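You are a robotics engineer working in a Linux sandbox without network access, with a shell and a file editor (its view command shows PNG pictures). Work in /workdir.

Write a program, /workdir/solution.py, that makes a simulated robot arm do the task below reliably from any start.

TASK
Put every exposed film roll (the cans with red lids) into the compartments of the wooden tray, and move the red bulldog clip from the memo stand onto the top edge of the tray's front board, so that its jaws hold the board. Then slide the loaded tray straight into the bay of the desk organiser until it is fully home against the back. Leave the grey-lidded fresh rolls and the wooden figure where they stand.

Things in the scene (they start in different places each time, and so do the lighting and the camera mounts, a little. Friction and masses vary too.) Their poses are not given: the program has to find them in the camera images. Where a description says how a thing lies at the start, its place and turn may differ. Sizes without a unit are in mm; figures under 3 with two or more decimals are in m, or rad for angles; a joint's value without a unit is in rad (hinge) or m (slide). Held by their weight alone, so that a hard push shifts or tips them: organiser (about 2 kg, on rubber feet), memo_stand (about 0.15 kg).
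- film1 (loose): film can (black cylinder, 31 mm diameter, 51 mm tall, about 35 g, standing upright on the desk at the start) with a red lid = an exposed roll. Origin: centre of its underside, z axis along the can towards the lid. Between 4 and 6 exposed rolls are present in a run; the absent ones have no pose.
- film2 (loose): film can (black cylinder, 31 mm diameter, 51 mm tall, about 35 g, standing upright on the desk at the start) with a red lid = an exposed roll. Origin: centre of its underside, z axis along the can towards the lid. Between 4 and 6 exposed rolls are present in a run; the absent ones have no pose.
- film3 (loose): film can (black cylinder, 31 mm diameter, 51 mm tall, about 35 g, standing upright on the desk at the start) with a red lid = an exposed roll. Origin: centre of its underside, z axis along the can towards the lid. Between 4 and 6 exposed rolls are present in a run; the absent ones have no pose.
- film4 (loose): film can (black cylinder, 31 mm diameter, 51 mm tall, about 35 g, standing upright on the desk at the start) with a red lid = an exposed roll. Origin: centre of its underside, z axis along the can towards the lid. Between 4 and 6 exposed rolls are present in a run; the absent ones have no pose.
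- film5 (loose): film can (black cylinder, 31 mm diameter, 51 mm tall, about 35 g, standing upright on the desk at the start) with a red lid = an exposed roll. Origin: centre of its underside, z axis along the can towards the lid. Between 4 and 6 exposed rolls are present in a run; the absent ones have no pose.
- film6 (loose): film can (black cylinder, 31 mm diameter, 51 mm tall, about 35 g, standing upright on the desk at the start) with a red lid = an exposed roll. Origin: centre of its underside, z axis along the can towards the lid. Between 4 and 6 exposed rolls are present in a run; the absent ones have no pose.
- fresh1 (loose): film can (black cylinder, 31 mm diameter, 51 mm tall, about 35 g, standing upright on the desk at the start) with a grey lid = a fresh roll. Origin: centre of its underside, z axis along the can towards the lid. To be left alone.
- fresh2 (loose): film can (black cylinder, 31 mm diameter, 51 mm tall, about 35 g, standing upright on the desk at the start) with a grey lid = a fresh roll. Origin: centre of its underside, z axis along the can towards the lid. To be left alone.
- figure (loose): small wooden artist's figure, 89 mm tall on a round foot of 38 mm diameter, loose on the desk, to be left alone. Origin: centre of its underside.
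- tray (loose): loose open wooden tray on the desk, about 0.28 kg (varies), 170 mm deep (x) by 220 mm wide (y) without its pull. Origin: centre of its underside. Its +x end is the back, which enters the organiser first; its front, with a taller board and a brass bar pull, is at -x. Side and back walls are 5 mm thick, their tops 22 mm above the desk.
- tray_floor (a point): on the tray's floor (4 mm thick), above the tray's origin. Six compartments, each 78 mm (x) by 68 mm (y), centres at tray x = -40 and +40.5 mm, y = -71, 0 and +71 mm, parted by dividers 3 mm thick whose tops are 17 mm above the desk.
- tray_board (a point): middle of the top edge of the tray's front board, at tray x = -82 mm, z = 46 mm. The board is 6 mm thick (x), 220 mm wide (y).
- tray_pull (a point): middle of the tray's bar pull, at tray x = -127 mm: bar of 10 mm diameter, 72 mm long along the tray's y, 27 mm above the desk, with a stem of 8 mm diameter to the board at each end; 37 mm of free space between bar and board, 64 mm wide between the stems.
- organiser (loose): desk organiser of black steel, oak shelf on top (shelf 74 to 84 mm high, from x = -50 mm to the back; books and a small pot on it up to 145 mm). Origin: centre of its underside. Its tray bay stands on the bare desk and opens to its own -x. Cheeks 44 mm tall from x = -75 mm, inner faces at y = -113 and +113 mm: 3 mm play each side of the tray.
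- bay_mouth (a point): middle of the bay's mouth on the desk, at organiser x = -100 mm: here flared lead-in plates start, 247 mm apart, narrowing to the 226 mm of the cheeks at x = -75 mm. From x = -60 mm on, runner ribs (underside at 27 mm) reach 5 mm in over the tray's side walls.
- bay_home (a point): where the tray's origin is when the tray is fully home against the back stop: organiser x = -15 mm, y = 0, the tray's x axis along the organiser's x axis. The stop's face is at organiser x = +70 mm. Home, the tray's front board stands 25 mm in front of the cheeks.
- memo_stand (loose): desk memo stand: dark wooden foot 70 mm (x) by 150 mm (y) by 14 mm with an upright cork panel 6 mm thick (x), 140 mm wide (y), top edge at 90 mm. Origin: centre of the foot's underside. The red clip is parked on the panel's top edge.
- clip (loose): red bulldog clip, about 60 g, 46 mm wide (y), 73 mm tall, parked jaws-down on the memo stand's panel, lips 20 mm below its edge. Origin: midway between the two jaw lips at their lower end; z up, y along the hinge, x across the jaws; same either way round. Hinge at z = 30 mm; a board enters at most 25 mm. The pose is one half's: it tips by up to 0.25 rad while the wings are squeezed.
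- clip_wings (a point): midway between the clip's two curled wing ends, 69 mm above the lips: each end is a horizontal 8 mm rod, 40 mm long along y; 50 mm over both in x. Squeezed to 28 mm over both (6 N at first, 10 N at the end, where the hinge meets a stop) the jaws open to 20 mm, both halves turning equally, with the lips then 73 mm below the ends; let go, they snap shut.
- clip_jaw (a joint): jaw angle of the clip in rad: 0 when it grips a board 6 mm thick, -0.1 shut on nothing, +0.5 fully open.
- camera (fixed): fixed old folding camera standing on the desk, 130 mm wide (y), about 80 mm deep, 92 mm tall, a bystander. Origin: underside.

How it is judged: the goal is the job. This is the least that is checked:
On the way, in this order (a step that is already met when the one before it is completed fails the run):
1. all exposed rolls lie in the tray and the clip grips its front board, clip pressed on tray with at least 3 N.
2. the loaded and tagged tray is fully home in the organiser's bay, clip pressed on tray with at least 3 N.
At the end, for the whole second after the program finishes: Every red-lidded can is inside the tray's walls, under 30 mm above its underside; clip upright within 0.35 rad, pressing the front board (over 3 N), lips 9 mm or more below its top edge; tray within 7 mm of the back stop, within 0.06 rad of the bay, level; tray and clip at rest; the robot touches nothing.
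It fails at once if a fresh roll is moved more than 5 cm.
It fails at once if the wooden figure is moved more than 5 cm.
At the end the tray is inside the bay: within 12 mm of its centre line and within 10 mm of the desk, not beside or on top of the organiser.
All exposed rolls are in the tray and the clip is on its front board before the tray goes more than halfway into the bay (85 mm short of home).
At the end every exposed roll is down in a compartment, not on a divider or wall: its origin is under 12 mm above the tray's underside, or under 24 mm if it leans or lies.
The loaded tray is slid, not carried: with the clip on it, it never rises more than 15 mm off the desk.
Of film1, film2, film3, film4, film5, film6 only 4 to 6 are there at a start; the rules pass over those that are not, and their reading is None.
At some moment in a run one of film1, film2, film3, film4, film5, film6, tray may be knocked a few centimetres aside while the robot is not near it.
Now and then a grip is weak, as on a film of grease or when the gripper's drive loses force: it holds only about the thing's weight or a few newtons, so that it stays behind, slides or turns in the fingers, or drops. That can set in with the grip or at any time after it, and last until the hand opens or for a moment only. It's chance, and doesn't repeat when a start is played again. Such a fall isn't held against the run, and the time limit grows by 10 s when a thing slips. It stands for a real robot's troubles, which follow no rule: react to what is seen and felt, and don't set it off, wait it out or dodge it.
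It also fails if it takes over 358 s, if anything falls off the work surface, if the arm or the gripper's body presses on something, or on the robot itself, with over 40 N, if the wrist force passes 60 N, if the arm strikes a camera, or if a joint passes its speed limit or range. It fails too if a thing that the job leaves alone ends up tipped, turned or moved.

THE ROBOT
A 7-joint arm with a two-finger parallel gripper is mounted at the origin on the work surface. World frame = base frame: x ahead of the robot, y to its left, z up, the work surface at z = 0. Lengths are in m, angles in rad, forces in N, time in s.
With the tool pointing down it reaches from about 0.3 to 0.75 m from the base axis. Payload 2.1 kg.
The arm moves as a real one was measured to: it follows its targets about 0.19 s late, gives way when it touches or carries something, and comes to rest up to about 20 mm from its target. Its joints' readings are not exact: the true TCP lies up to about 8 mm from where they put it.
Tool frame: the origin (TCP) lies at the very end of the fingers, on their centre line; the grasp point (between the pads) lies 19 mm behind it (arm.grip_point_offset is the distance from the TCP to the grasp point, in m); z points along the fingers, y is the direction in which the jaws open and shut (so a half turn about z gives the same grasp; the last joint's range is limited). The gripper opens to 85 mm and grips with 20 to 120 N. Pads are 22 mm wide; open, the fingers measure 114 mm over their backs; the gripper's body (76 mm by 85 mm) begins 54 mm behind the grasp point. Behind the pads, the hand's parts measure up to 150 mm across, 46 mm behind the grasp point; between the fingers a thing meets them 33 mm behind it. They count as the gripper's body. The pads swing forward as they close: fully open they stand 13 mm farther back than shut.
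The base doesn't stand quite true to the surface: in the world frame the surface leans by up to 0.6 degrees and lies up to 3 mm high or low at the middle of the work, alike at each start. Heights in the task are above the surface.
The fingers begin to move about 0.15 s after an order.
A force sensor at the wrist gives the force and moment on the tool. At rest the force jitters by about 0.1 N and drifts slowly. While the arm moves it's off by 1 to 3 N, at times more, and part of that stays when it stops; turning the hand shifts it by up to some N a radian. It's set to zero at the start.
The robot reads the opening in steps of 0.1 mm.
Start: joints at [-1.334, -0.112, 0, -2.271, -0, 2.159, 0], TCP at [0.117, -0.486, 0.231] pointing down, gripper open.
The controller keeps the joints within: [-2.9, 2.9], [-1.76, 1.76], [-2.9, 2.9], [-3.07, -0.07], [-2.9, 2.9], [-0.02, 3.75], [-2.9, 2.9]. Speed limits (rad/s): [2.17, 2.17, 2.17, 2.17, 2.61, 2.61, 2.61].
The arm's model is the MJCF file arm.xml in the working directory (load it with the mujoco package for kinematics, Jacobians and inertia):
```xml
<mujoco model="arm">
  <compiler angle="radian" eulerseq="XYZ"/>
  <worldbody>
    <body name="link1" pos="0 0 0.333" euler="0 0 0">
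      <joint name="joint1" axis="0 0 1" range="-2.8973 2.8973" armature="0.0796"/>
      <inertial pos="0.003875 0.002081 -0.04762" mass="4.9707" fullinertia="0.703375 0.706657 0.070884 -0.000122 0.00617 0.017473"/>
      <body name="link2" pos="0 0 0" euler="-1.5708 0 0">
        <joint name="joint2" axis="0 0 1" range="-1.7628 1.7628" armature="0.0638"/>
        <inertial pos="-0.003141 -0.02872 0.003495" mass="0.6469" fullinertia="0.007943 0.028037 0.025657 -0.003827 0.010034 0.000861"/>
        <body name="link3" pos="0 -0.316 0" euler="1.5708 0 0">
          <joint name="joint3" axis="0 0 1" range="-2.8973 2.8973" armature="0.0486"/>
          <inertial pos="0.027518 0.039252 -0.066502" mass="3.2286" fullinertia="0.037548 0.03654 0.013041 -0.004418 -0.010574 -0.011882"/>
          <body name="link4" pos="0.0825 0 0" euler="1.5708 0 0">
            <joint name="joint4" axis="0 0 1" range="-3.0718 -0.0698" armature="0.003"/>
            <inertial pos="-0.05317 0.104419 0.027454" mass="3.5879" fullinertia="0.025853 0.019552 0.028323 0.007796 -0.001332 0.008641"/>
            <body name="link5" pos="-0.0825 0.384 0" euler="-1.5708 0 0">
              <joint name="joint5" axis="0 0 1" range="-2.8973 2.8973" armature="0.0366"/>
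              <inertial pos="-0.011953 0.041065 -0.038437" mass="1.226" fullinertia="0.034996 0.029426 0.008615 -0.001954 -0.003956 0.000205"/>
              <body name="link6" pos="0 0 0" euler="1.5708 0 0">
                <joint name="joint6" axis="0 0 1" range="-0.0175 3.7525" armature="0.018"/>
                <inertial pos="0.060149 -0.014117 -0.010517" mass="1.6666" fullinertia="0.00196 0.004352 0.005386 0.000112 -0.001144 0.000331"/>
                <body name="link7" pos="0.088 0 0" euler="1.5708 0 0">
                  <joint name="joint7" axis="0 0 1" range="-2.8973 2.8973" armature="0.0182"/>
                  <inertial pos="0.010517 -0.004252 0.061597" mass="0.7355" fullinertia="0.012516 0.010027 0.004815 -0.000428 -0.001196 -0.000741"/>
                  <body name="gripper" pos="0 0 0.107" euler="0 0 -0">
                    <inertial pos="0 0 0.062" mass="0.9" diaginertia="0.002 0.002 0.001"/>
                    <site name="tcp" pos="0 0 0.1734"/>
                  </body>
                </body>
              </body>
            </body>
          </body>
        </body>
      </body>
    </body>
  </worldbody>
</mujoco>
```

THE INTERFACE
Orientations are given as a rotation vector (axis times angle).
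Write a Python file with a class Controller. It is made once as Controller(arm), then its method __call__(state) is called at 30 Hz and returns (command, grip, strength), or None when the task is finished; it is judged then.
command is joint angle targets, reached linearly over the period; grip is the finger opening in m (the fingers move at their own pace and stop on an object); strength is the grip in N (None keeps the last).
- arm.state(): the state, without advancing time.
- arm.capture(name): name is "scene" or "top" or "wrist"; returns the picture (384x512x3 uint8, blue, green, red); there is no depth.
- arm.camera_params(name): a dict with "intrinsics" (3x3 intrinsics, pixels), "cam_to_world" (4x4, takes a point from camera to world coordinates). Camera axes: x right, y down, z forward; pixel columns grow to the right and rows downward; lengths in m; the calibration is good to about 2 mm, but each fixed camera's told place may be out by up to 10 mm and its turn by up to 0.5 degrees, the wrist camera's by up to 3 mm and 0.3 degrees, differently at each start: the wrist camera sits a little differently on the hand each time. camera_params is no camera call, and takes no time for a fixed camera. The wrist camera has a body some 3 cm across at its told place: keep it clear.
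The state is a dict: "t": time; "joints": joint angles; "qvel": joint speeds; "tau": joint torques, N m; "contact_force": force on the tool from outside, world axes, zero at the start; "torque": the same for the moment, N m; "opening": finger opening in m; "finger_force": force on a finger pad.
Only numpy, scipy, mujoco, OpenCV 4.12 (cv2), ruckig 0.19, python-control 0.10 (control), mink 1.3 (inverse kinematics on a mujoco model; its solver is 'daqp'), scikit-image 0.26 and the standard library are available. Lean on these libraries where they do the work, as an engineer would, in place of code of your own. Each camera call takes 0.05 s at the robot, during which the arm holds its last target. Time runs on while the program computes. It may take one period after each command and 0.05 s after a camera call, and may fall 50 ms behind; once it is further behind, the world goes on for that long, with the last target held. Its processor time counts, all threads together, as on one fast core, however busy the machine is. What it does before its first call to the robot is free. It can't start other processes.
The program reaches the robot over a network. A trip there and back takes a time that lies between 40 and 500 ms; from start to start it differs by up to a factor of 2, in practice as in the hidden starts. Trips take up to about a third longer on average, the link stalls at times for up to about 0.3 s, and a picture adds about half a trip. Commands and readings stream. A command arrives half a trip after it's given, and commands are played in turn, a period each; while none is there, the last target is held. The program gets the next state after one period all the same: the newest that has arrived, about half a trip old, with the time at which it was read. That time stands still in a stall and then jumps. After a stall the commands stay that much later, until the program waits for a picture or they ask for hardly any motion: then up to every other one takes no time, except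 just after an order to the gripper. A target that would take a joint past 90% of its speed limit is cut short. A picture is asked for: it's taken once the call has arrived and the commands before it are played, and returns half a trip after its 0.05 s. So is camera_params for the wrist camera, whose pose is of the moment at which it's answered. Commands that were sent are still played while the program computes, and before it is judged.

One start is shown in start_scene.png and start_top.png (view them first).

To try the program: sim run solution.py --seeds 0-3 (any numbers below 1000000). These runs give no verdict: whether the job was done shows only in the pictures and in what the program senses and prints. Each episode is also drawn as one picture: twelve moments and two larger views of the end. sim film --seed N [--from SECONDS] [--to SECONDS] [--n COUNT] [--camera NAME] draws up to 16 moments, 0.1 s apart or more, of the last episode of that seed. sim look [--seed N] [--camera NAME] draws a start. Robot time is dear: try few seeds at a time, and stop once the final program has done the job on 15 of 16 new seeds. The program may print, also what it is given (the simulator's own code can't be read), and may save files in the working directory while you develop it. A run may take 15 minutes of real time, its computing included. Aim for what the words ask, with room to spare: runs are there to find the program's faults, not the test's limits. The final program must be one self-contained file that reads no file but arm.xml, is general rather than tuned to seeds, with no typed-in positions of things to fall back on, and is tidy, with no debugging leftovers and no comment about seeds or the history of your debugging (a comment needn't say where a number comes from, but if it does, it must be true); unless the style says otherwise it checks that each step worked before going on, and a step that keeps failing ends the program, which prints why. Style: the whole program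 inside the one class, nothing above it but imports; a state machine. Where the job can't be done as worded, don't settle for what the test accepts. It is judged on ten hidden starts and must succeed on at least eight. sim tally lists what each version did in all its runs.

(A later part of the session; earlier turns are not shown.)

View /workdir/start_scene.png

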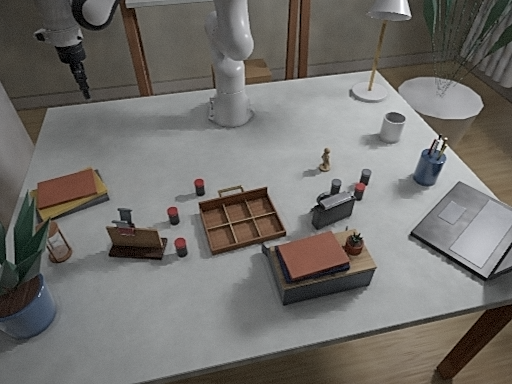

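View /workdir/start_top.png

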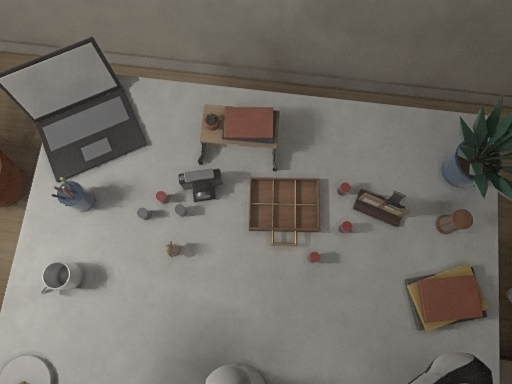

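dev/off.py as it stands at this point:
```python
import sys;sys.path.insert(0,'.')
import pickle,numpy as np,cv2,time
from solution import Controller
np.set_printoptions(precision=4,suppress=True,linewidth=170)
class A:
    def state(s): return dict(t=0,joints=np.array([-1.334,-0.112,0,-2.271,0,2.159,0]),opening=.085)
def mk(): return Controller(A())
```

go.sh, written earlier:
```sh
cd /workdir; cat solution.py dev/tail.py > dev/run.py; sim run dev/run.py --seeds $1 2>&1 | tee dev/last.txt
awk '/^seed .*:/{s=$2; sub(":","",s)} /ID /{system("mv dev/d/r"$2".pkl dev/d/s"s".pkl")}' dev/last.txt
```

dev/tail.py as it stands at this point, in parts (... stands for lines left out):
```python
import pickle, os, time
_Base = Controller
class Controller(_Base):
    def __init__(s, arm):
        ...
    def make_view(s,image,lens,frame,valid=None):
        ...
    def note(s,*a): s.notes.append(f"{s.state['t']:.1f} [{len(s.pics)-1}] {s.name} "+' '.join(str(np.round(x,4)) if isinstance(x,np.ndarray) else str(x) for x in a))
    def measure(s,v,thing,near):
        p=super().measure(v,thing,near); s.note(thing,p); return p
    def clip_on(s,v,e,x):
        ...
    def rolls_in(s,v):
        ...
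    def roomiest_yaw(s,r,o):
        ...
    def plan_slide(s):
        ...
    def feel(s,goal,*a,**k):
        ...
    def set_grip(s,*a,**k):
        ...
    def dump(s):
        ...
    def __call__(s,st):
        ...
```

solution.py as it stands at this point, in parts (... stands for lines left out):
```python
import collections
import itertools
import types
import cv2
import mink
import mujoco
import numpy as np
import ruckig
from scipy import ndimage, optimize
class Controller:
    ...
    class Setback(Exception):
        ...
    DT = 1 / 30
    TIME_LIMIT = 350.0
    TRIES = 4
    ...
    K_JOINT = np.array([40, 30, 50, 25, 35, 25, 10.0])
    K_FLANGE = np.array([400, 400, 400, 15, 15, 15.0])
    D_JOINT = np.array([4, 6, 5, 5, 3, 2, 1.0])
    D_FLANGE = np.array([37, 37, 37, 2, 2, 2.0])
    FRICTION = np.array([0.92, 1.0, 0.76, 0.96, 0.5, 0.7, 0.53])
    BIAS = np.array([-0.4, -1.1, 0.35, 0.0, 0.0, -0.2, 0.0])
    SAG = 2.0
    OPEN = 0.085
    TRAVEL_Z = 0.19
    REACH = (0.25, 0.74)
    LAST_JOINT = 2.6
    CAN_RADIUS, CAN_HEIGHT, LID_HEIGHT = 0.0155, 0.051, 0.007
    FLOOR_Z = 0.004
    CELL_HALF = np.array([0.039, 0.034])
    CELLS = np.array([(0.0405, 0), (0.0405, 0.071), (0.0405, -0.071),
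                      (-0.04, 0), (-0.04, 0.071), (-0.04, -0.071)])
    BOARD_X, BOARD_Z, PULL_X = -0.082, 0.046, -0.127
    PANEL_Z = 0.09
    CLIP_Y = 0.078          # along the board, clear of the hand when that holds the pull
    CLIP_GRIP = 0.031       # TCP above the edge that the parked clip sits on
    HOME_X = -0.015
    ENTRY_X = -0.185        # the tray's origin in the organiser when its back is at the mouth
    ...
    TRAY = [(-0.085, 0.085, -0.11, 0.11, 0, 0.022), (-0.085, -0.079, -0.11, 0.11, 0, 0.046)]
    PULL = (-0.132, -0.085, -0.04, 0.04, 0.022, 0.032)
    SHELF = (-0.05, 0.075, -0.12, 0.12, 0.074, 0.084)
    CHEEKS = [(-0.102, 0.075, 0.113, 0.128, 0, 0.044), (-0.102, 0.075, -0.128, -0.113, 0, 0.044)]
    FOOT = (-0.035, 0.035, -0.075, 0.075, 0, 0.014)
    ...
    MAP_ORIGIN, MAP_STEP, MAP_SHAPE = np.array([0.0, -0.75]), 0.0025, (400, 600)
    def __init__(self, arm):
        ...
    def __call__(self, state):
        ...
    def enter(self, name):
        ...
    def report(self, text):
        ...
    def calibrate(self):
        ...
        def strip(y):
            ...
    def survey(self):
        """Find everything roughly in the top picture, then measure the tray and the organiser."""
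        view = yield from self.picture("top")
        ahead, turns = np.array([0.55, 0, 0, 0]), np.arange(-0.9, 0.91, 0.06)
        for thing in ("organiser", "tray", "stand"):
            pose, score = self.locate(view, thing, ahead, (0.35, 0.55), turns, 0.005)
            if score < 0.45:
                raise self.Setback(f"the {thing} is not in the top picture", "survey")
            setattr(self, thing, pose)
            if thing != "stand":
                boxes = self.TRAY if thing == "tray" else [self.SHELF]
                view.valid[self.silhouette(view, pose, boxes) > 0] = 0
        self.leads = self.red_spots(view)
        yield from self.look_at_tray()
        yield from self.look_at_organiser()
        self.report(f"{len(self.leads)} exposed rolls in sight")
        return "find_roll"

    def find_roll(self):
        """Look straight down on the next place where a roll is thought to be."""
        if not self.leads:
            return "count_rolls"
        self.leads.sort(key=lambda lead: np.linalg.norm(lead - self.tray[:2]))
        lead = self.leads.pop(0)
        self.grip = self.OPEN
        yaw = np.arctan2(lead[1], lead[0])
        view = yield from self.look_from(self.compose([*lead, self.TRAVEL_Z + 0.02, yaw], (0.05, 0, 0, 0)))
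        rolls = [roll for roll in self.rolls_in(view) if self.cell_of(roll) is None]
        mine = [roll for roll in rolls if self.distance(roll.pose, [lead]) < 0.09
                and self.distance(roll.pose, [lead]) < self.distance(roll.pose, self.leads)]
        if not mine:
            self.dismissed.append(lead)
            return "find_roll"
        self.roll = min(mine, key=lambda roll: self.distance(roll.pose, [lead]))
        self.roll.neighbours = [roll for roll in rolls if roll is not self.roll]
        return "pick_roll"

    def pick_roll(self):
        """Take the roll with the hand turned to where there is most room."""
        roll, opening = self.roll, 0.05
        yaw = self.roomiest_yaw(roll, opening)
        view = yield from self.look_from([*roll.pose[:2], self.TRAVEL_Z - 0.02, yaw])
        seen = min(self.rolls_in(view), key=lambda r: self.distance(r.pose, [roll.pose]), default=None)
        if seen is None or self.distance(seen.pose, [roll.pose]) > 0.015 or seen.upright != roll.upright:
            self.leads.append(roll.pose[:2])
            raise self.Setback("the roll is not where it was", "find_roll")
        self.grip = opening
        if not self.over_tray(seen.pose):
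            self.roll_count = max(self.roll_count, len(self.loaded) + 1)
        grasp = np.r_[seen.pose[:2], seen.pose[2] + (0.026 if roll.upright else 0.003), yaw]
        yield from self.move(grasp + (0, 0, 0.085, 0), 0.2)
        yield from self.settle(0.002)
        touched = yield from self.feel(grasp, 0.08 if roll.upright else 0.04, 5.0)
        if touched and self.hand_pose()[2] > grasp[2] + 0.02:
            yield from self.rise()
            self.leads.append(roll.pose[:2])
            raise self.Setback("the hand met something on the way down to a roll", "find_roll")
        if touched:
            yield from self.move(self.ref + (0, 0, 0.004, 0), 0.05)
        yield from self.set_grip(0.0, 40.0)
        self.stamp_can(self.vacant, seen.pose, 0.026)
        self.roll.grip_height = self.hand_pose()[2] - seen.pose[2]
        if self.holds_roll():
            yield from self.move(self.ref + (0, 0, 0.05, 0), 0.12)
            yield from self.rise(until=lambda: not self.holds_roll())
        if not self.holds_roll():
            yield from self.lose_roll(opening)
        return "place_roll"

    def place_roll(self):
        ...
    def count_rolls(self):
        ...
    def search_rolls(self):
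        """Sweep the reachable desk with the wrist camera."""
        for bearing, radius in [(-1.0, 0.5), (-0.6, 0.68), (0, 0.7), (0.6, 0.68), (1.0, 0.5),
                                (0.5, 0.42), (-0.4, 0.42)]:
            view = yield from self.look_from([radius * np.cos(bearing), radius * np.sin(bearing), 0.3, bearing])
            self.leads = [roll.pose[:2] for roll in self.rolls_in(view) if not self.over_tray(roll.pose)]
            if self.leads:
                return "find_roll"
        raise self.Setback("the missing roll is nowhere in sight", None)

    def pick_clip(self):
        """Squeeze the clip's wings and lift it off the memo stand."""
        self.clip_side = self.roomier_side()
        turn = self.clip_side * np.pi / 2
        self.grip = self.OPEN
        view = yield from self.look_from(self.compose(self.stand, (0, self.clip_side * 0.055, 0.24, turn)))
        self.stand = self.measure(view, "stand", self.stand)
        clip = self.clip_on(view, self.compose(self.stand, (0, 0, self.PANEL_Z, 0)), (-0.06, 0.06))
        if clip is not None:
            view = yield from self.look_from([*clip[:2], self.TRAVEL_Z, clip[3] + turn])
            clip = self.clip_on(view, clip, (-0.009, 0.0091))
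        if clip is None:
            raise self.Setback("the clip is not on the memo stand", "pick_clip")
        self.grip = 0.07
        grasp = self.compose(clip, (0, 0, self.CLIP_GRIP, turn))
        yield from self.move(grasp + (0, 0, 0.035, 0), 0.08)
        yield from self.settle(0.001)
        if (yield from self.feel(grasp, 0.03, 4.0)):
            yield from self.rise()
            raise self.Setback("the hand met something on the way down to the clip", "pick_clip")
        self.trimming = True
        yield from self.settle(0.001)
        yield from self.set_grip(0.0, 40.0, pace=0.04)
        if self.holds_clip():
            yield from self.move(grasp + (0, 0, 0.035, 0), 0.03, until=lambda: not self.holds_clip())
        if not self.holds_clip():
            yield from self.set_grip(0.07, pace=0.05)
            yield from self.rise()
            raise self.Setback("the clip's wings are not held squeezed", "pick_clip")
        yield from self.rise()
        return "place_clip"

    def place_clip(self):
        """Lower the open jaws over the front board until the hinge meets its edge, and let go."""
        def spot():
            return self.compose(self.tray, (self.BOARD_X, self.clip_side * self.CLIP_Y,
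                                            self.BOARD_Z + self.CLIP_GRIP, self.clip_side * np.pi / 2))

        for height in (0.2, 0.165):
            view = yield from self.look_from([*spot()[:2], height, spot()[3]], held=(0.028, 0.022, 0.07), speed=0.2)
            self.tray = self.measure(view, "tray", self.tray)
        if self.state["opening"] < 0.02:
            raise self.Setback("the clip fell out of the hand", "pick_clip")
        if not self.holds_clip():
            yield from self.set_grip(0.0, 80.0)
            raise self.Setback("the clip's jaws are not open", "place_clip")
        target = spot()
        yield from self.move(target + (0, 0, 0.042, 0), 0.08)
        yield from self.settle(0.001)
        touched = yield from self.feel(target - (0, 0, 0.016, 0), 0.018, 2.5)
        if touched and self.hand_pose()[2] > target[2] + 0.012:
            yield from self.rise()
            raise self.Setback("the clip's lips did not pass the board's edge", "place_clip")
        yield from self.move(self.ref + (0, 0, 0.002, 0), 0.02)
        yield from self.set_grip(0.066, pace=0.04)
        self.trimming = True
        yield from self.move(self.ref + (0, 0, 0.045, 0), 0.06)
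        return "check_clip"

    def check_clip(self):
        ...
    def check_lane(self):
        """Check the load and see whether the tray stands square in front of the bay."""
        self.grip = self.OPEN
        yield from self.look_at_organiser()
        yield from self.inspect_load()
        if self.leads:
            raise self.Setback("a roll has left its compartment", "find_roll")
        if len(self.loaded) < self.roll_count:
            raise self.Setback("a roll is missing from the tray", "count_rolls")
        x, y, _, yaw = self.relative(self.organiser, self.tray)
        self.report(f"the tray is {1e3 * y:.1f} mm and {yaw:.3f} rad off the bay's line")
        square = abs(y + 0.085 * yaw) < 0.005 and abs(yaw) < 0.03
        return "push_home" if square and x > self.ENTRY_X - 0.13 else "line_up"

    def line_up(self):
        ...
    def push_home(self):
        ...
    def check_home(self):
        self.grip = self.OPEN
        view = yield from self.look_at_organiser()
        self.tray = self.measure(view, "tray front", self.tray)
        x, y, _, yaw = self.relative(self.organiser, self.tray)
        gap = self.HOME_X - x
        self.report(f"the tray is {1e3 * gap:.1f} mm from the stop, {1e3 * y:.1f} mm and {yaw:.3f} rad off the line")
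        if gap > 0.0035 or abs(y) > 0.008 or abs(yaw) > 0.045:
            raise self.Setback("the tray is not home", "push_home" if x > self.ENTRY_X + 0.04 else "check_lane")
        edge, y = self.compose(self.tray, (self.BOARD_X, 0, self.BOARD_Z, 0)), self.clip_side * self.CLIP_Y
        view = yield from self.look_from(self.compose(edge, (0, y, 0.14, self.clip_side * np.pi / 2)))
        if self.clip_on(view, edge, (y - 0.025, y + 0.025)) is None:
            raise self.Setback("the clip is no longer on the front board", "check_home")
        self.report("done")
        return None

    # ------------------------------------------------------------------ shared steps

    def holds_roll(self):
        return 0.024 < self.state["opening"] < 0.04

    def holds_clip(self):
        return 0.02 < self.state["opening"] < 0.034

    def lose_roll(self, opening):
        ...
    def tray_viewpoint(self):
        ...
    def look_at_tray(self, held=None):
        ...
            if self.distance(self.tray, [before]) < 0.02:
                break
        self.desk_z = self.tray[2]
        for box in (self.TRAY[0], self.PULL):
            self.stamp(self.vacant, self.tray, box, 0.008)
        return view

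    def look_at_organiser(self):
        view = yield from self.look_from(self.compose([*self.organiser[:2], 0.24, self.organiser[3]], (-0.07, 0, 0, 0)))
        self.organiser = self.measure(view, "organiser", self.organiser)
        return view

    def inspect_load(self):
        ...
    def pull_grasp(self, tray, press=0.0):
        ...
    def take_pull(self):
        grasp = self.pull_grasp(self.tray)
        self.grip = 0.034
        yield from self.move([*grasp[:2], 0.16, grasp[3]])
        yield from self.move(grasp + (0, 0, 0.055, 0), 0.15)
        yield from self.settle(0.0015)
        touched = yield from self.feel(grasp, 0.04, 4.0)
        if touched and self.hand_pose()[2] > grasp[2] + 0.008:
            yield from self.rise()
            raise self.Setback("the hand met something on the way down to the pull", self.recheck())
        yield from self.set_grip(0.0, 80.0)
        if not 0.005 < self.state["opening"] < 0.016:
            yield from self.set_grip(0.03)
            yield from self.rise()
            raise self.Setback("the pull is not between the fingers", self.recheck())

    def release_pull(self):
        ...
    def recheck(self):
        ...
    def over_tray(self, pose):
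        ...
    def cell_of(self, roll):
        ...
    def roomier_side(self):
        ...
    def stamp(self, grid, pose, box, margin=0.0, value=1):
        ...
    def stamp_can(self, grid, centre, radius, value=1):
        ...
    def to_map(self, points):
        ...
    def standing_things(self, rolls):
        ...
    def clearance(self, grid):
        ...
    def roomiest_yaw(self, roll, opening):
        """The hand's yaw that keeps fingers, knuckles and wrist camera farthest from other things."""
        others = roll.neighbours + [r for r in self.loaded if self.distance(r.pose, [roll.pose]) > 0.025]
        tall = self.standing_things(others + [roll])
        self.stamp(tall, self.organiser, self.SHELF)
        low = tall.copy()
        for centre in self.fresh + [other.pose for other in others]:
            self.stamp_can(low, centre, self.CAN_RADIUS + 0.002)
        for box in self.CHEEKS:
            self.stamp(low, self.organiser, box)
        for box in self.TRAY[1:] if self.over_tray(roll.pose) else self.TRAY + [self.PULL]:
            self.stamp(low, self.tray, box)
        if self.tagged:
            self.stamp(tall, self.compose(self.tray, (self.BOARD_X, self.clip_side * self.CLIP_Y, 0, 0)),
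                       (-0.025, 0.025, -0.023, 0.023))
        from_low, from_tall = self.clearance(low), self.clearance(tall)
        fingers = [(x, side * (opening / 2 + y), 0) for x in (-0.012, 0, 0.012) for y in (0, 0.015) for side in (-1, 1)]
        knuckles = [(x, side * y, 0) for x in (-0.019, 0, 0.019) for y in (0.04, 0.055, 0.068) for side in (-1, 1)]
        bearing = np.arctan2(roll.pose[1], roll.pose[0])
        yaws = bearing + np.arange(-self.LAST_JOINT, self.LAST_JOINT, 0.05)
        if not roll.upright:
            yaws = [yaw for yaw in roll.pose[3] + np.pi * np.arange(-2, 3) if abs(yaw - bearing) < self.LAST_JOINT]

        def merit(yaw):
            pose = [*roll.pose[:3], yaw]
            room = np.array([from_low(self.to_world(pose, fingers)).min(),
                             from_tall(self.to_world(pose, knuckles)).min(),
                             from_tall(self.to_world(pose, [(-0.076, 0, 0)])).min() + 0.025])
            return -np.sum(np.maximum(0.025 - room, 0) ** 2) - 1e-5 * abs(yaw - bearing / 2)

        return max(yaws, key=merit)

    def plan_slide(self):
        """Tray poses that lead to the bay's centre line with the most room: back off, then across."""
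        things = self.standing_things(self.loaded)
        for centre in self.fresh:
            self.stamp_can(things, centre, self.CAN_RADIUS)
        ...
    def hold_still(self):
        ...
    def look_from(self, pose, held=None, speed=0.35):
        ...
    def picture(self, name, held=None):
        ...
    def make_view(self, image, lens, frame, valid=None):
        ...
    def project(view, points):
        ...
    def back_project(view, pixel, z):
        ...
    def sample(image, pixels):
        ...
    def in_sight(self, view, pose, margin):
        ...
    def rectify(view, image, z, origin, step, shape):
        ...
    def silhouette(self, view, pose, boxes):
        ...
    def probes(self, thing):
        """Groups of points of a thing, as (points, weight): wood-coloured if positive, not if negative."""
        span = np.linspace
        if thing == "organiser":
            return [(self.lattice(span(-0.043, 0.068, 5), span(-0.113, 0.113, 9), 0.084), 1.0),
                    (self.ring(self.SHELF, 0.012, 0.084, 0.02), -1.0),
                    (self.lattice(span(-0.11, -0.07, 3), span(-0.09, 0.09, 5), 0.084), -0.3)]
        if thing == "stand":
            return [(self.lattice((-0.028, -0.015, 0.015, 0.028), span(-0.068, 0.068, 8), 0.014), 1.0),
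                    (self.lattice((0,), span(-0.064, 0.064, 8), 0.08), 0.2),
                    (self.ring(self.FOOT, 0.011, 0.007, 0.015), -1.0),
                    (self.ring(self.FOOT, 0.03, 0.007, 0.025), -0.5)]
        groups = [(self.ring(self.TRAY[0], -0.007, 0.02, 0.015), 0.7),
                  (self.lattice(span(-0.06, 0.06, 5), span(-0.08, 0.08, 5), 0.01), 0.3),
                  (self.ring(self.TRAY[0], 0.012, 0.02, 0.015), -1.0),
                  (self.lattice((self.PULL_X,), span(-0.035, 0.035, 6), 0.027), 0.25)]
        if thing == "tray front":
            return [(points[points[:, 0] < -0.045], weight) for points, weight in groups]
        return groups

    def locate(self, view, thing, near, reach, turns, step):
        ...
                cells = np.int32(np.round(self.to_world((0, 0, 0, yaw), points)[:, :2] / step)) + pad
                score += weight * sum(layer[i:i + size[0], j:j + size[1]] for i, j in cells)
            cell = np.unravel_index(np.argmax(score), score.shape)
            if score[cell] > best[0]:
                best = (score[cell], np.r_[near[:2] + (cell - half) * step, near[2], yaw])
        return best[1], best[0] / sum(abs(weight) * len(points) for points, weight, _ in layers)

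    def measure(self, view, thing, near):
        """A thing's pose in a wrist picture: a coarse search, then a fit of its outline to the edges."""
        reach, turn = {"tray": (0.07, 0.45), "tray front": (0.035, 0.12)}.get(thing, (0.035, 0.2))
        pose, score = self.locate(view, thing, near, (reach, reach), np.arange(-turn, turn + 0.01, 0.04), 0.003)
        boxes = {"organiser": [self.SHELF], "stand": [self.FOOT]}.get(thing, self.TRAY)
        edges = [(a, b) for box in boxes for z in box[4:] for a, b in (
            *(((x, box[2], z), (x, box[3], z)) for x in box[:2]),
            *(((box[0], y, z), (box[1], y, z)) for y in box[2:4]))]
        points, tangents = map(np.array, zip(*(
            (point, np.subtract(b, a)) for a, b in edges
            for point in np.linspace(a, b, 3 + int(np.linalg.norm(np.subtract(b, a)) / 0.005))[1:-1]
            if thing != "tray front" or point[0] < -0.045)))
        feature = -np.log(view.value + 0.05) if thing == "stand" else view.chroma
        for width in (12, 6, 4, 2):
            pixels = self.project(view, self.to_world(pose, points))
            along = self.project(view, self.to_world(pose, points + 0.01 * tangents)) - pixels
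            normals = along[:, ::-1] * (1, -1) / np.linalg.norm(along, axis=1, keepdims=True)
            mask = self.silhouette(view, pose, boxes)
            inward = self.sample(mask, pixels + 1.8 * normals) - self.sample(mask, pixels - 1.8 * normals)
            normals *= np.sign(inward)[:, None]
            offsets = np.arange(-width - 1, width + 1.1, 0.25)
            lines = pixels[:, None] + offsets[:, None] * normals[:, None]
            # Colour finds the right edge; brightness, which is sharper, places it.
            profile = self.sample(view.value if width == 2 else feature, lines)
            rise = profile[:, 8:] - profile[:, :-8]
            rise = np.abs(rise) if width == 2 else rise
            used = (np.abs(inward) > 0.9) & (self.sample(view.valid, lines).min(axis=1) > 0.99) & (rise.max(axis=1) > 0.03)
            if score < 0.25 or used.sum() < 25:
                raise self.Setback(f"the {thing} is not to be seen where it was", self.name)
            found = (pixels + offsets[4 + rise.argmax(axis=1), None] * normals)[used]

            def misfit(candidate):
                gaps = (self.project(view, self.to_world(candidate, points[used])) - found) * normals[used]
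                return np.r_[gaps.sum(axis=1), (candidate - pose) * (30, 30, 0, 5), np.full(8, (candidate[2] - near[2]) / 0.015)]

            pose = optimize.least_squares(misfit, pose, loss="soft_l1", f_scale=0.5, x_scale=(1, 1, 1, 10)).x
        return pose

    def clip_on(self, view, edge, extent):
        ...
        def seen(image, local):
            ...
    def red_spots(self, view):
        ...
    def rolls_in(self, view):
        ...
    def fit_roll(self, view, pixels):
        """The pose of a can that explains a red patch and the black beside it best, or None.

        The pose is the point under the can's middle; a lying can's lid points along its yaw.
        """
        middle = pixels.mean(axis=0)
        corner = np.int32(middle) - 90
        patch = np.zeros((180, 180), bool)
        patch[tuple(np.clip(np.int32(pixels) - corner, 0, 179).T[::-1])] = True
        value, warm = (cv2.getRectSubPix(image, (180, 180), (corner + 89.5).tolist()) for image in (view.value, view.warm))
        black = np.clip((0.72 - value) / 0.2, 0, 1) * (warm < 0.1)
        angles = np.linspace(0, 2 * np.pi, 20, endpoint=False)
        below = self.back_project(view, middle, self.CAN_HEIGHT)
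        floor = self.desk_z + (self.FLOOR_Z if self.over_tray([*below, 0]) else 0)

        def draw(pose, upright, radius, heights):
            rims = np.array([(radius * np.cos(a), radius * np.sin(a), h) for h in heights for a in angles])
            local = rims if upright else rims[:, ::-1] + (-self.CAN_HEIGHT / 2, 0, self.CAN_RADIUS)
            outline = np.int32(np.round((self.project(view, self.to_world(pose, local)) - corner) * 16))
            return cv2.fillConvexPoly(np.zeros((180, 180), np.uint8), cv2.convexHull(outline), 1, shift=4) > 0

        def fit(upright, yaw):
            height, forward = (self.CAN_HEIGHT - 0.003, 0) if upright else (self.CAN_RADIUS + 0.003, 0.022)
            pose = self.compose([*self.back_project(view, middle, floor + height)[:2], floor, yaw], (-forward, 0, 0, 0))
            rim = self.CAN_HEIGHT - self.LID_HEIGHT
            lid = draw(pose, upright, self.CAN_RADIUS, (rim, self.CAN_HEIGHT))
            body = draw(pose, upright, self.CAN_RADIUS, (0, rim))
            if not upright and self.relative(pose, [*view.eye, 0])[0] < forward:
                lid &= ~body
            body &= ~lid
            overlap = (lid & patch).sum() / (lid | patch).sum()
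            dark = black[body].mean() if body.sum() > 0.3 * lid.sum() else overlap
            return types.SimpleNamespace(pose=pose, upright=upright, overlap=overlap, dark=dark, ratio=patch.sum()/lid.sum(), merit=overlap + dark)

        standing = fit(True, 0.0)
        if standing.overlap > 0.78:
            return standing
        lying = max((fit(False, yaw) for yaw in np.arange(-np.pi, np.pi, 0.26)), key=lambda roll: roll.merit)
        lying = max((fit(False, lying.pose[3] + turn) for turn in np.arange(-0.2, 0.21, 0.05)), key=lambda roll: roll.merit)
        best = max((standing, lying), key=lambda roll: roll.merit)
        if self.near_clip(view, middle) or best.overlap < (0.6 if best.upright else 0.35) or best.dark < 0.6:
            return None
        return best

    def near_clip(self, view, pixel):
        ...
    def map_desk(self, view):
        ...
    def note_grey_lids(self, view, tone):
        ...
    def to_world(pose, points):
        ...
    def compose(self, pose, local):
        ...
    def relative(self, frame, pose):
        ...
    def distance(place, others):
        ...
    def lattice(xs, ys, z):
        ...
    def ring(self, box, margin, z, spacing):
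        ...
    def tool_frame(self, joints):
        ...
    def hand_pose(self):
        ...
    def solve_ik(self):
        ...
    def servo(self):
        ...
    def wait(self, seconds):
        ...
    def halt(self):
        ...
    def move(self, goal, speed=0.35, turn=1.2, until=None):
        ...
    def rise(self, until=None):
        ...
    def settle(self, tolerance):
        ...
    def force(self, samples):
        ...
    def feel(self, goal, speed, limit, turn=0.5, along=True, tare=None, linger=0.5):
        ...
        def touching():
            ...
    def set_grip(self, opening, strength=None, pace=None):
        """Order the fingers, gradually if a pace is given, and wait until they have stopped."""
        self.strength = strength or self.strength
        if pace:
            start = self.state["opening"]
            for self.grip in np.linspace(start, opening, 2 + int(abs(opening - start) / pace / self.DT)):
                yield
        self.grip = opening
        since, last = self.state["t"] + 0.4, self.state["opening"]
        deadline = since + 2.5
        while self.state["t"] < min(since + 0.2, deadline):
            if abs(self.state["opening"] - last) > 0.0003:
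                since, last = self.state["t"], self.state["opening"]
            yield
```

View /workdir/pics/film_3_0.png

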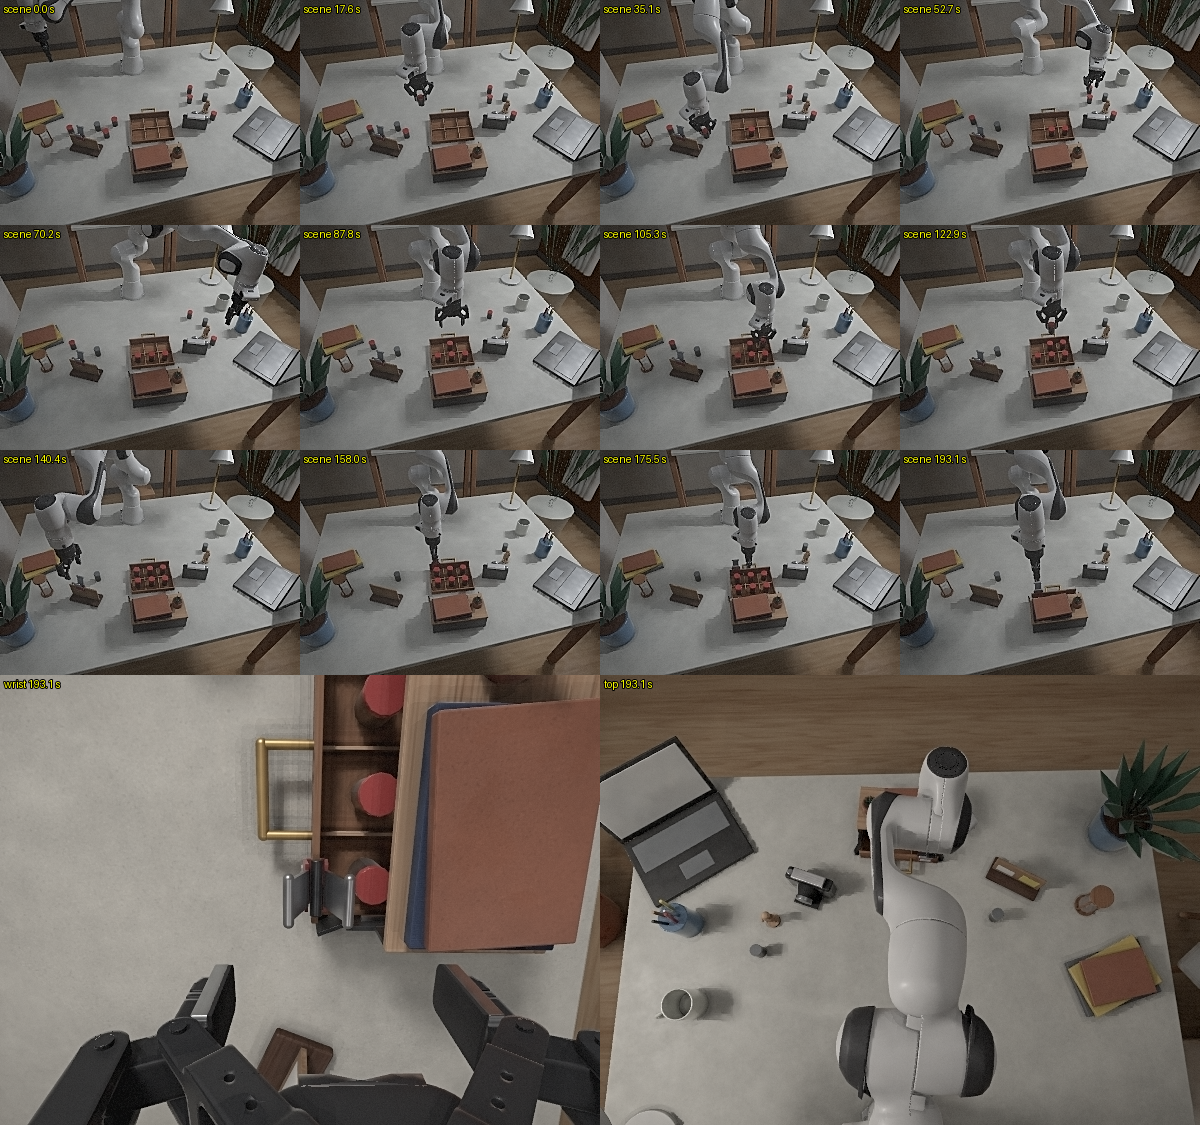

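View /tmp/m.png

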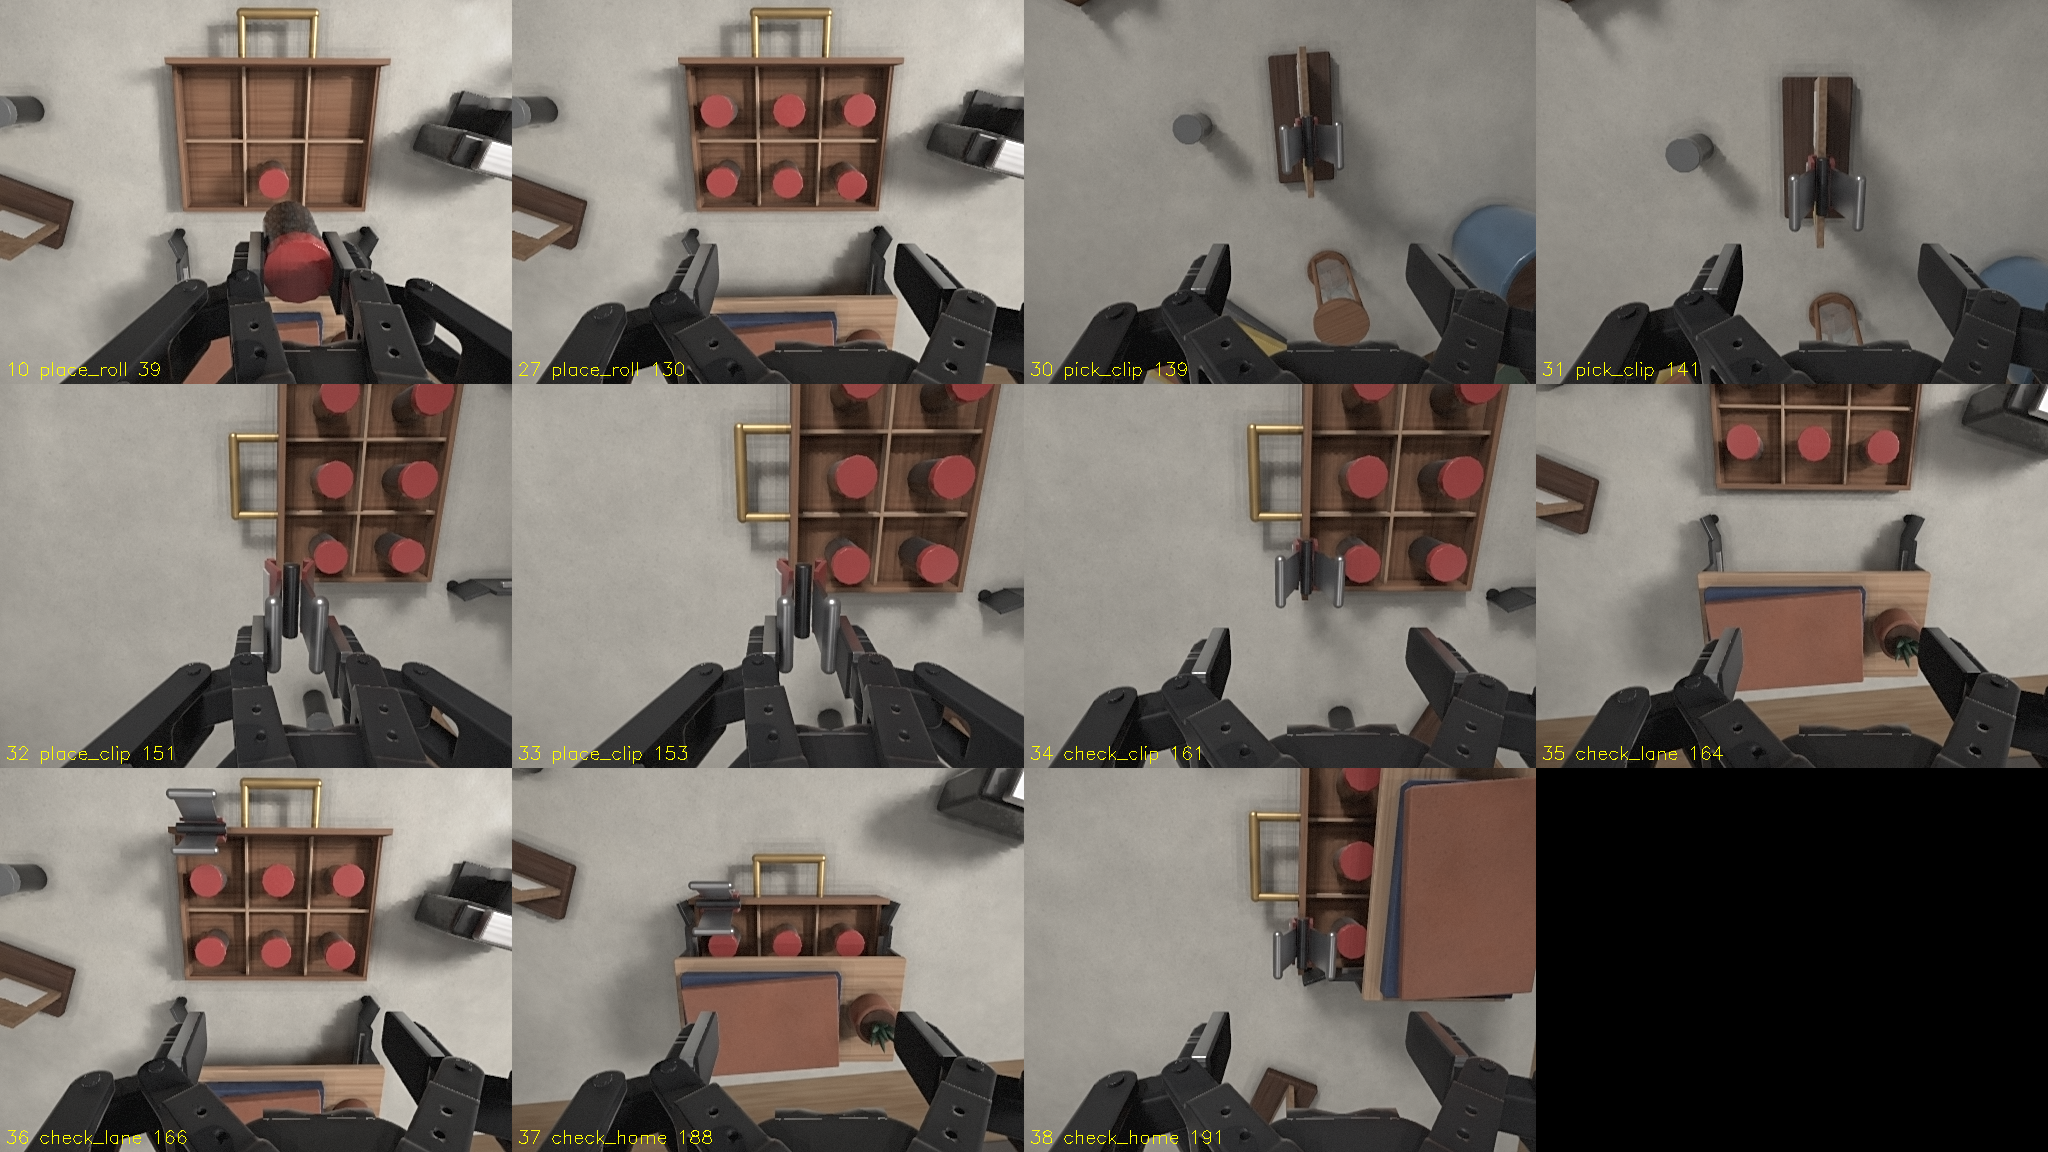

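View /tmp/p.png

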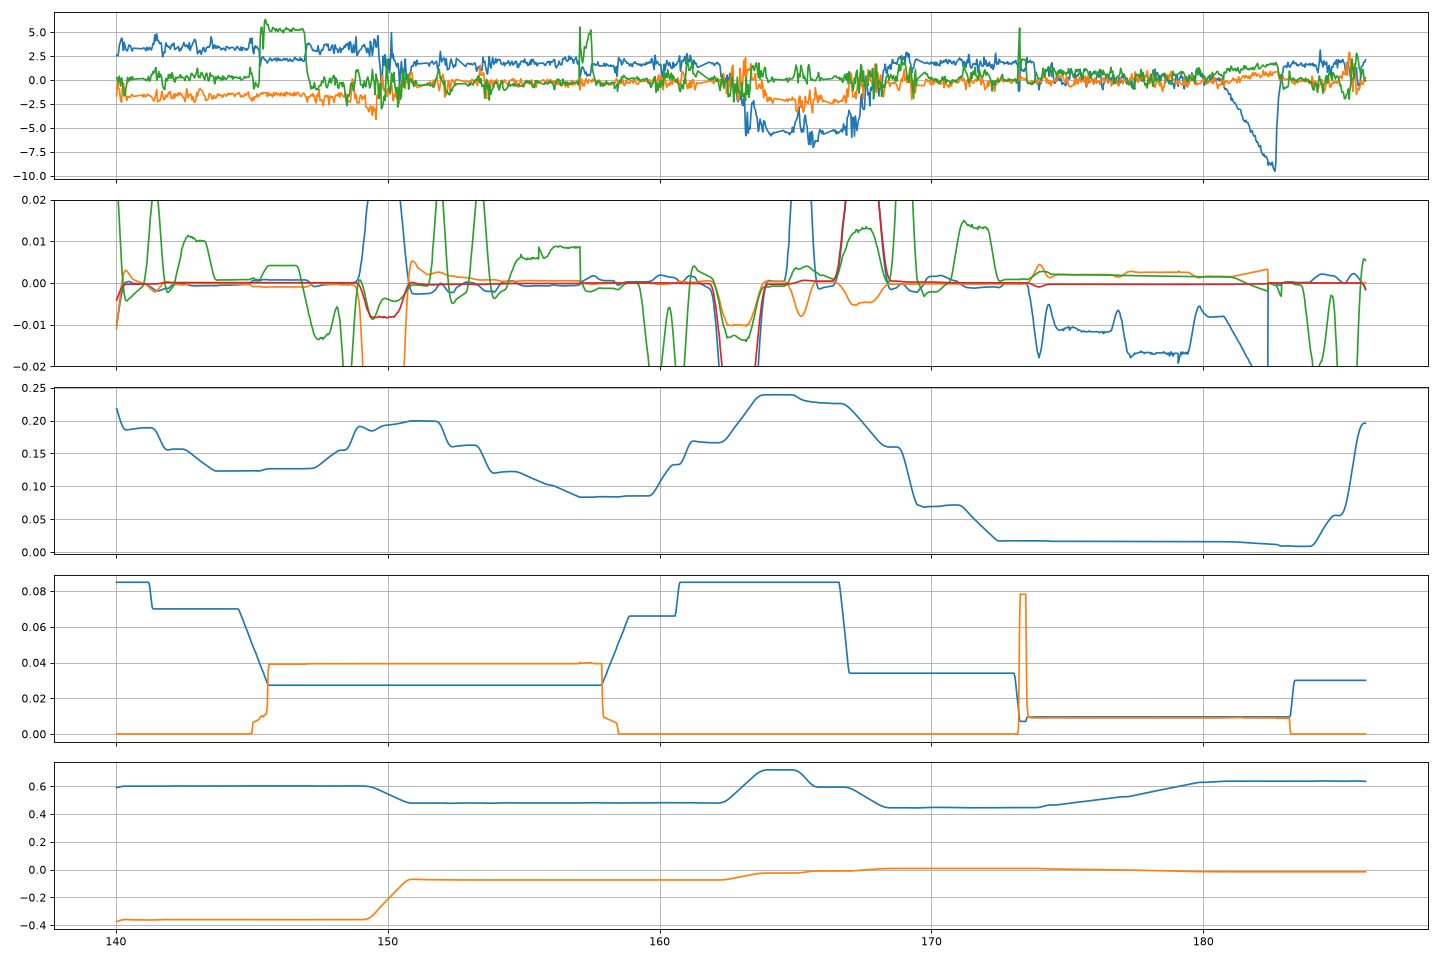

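```bash
cd /workdir; cat > dev/ed.py <<'E'
s=open('/workdir/solution.py').read()
def R(a,b):
    global s
    assert s.count(a)==1,(s.count(a),a)
    s=s.replace(a,b)
def B(a,b,new):
    global s
    i=s.index(a);j=s.index(b,i);s=s[:i]+new+s[j:]
def W(): open('/workdir/solution.py','w').write(s)
E
cat > /tmp/e.py <<'E'
import sys;sys.path.insert(0,'dev')
from ed import *
B("        mine = [roll for","        self.roll.neighbours",'''        self.roll = min(rolls, key=lambda roll: self.distance(roll.pose, [lead]), default=None)
        if self.roll is None or self.distance(self.roll.pose, [lead]) > 0.06:
            self.roll = None
            self.dismissed.append(lead)
        places = [roll.pose[:2] for roll in rolls]
        self.leads = [other for other in self.leads if self.distance(other, places) > 0.03] + [
            roll.pose[:2] for roll in rolls if roll is not self.roll and self.distance(roll.pose, self.dismissed) > 0.01]
        if self.roll is None:
            return "find_roll"
''')
R("""        view = yield from self.look_from([*roll.pose[:2], self.TRAVEL_Z - 0.02, yaw])
""","""        self.grip = opening
        view = yield from self.look_from([*roll.pose[:2], self.TRAVEL_Z - 0.01, yaw])
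""")
R("""        self.grip = opening
        if not self.over""","        if not self.over")
R("> 0.015 or seen.upright != roll.upright","> 0.01 or seen.upright != roll.upright")
R("""        yield from self.set_grip(0.0, 40.0)
        self.stamp""","""        yield from self.take_hold(40.0, opening)
        self.stamp""")
R("yield from self.set_grip(0.0, 40.0, pace=0.04)","yield from self.take_hold(40.0, 0.062, pace=0.04)")
R("""        yield from self.set_grip(0.0, 80.0)
        if not 0.005""","""        yield from self.take_hold(80.0, 0.025)
        if not 0.005""")
R("""    def holds_roll(self):""",'''    def take_hold(self, strength, opening, pace=None):
        """Close on a thing; if the pads do not press as ordered, let go and grip afresh."""
        yield from self.set_grip(0.0, strength, pace)
        for _ in range(2):
            if self.state["opening"] < 0.003 or self.state["finger_force"] > 0.5 * strength:
                return
            self.report("the grip is weak, gripping again")
            yield from self.set_grip(opening, pace=pace)
            yield from self.set_grip(0.0, strength, pace)

    def holds_roll(self):''')
R("target[2] + 0.012:","target[2] + 0.019:")
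R("        yield from self.move(self.ref + (0, 0, 0.002, 0), 0.02)\n","""        # The wing ends drop as they spread, so the hand leans down to keep the clip seated.
        yield from self.move(self.ref - (0, 0, 0.003, 0), 0.02)
""")
R("""        view = yield from self.look_at_organiser()
        self.tray = self.measure(view, "tray front", self.tray)""","""        view = yield from self.look_at_organiser(search=False)
        self.tray = self.measure(view, "tray front", self.tray)""")
R("""        yield from self.look_at_organiser()
        yield from self.inspect_load()""","""        yield from self.look_at_organiser(search=False)
        yield from self.inspect_load()""")
R("        yield from self.look_at_organiser()\n","        yield from self.look_at_organiser(search=True)\n        yield from self.look_at_organiser(search=False)\n")
R("def look_at_organiser(self):","def look_at_organiser(self, search):")
R('self.measure(view, "organiser", self.organiser)','self.measure(view, "organiser", self.organiser, search)')
R("if gap > 0.0035 or","if not -0.006 < gap < 0.0035 or")
R("(0, y, 0.14, self.clip_side * np.pi / 2)","(0, y, 0.125, self.clip_side * np.pi / 2)")
R("def measure(self, view, thing, near):","def measure(self, view, thing, near, search=True):")
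B("        reach, turn = {","        boxes = {",'''        pose, score = near, 1.0
        if search:
            reach, turn = {"tray": (0.07, 0.44), "tray front": (0.035, 0.12)}.get(thing, (0.035, 0.2))
            pose, score = self.locate(view, thing, near, (reach, reach), np.arange(-turn, turn + 0.01, 0.04), 0.003)
''')
R("for width in (12, 6, 4, 2):","for width in (12, 6, 4, 2) if search else (2, 2):")
R("* (warm < 0.1)","* np.clip((0.25 - warm) / 0.08, 0, 1)")
B("            room = np.array([from_low","\n        return max(yaws",'''            room = np.array([from_low(self.to_world(pose, fingers)).min(),
                             from_tall(self.to_world(pose, knuckles)).min(),
                             from_tall(self.to_world(pose, [(-0.08, 0, 0)])).min()])
            return -np.maximum(0.025 - room, 0) ** 2 @ (1, 1, 0.15) - 1e-5 * abs(yaw - bearing / 2)
''')
W()
E
python /tmp/e.py; sed -i 's/def measure(s,v,thing,near):/def measure(s,v,thing,near,*a):/; s/measure(v,thing,near);/measure(v,thing,near,*a);/' dev/tail.py
cat > dev/t4.py <<'E'
from off import *
D=pickle.load(open('dev/d/s0.pkl','rb'));c=mk()
V=lambda p:c.make_view(p['im'],p['lens'],p['frame'],p['valid'])
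p=D['pics'][37];print(p['org'],c.measure(V(p),'organiser',p['org'],False),c.measure(V(p),'tray front',p['tray']))
p=D['pics'][27];c.tray=p['tray'];c.stand=p['stand'];print([r.dark for r in c.rolls_in(V(p))])
E
python dev/t4.py; time sh dev/go.sh 1-4
```

```text
[ 0.7872 -0.0334  0.0015 -0.1133] [ 0.7871 -0.0332  0.0018 -0.1094] [ 0.7649 -0.0307  0.0036 -0.1106]
[np.float64(0.9555808656036446), np.float64(0.9432463110102156), np.float64(0.9498834498834499), np.float32(0.71865326), np.float32(0.43123993), np.float32(0.35441843)]
seed 1: ran (209.37 s, 2.52 s of it while the program computed)
  peaks (forces smoothed over 0.04 s; joint_speed as a share of its limit): {'wrist_N': 11.64, 'joint_speed': 0.59}
  printed:
    ID 21466814
      10.2 s  survey: 5 exposed rolls in sight
      30.8 s  place_roll: 1 in the tray
      51.2 s  place_roll: 2 in the tray
      72.4 s  place_roll: 3 in the tray
      94.4 s  place_roll: 4 in the tray
     118.1 s  place_roll: 5 in the tray
     151.4 s  check_clip: the clip is on the front board
     156.0 s  check_lane: the tray is 10.3 mm and 0.209 rad off the bay's line
     182.8 s  check_lane: the tray is 1.2 mm and 0.007 rad off the bay's line
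     204.5 s  check_home: the tray is 2.4 mm from the stop, -1.2 mm and -0.004 rad off the line
     207.3 s  check_home: done
seed 2: ran (250.67 s, 2.96 s of it while the program computed)
  peaks (forces smoothed over 0.04 s; joint_speed as a share of its limit): {'wrist_N': 12.01, 'joint_speed': 0.59}
  printed:
    ID 21466953
       8.3 s  survey: 5 exposed rolls in sight
      27.7 s  place_roll: 1 in the tray
      49.0 s  place_roll: 2 in the tray
      72.7 s  place_roll: 3 in the tray
      94.5 s  place_roll: 4 in the tray
     116.5 s  place_roll: 5 in the tray
     149.5 s  check_clip: the clip is on the front board
     154.6 s  check_lane: the tray is 44.4 mm and -0.349 rad off the bay's line
     182.2 s  check_lane: the tray is -0.8 mm and 0.011 rad off the bay's line
     203.7 s  check_home: the tray is 5.9 mm from the stop, 0.8 mm and 0.024 rad off the line
     203.7 s  check_home: the tray is not home
     220.2 s  check_home: the tray is -11.5 mm from the stop, -2.0 mm and -0.026 rad off the line
     220.2 s  check_home: the tray is not home
     234.6 s  check_home: the tray is -14.0 mm from the stop, -1.8 mm and 0.010 rad off the line
     234.6 s  check_home: the tray is not home
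     248.7 s  check_home: the tray is -15.9 mm from the stop, -2.2 mm and -0.001 rad off the line
     248.7 s  check_home: giving up: the tray is not home
seed 3: ran (251.39 s, 3.11 s of it while the program computed)
  peaks (forces smoothed over 0.04 s; joint_speed as a share of its limit): {'wrist_N': 13.59, 'joint_speed': 0.58}
  printed:
    ID 21466975
       8.6 s  survey: 5 exposed rolls in sight
      28.6 s  place_roll: 1 in the tray
      51.0 s  place_roll: 2 in the tray
      72.5 s  place_roll: 3 in the tray
      93.9 s  place_roll: 4 in the tray
     116.0 s  place_roll: 5 in the tray
     151.0 s  check_clip: the clip is on the front board
     155.9 s  check_lane: the tray is 40.2 mm and 0.024 rad off the bay's line
     181.6 s  check_lane: the tray is 0.6 mm and 0.001 rad off the bay's line
     203.7 s  check_home: the tray is 5.6 mm from the stop, 0.9 mm and 0.010 rad off the line
     203.7 s  check_home: the tray is not home
     220.2 s  check_home: the tray is -9.3 mm from the stop, 0.5 mm and 0.001 rad off the line
     220.2 s  check_home: the tray is not home
     234.8 s  check_home: the tray is -11.0 mm from the stop, 0.4 mm and 0.014 rad off the line
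     234.8 s  check_home: the tray is not home
     249.3 s  check_home: the tray is -11.9 mm from the stop, 0.6 mm and 0.018 rad off the line
     249.3 s  check_home: giving up: the tray is not home
seed 4: ran (276.82 s, 3.52 s of it while the program computed)
  peaks (forces smoothed over 0.04 s; joint_speed as a share of its limit): {'wrist_N': 12.44, 'joint_speed': 0.66}
  printed:
    ID 21466899
       8.5 s  survey: 6 exposed rolls in sight
      28.1 s  place_roll: 1 in the tray
      49.5 s  place_roll: 2 in the tray
      70.4 s  place_roll: 3 in the tray
      91.7 s  place_roll: 4 in the tray
     114.1 s  place_roll: 5 in the tray
     135.6 s  place_roll: 6 in the tray
     141.2 s  count_rolls: something red is still outside the compartments
     180.9 s  check_clip: the clip is on the front board
     185.3 s  check_lane: the tray is -21.8 mm and -0.254 rad off the bay's line
     210.4 s  check_lane: the tray is -2.2 mm and -0.000 rad off the bay's line
     231.8 s  check_home: the tray is 3.6 mm from the stop, -0.5 mm and -0.016 rad off the line
     231.8 s  check_home: the tray is not home
     247.3 s  check_home: the tray is -20.5 mm from the stop, -4.0 mm and -0.016 rad off the line
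     247.3 s  check_home: the tray is not home
     261.7 s  check_home: the tray is -26.0 mm from the stop, -1.0 mm and 0.012 rad off the line
     261.7 s  check_home: the tray is not home
     274.7 s  check_home: the tray is -28.2 mm from the stop, -0.0 mm and 0.003 rad off the line
     274.7 s  check_home: giving up: the tray is not home
seed 1 drawn, picture: /workdir/pics/film_7_1.png
seed 2 drawn, picture: /workdir/pics/film_7_2.png
seed 3 drawn, picture: /workdir/pics/film_7_3.png
seed 4 drawn, picture: /workdir/pics/film_7_4.png
4 run

real	8m19.481s
user	0m0.087s
sys	0m0.045s
```

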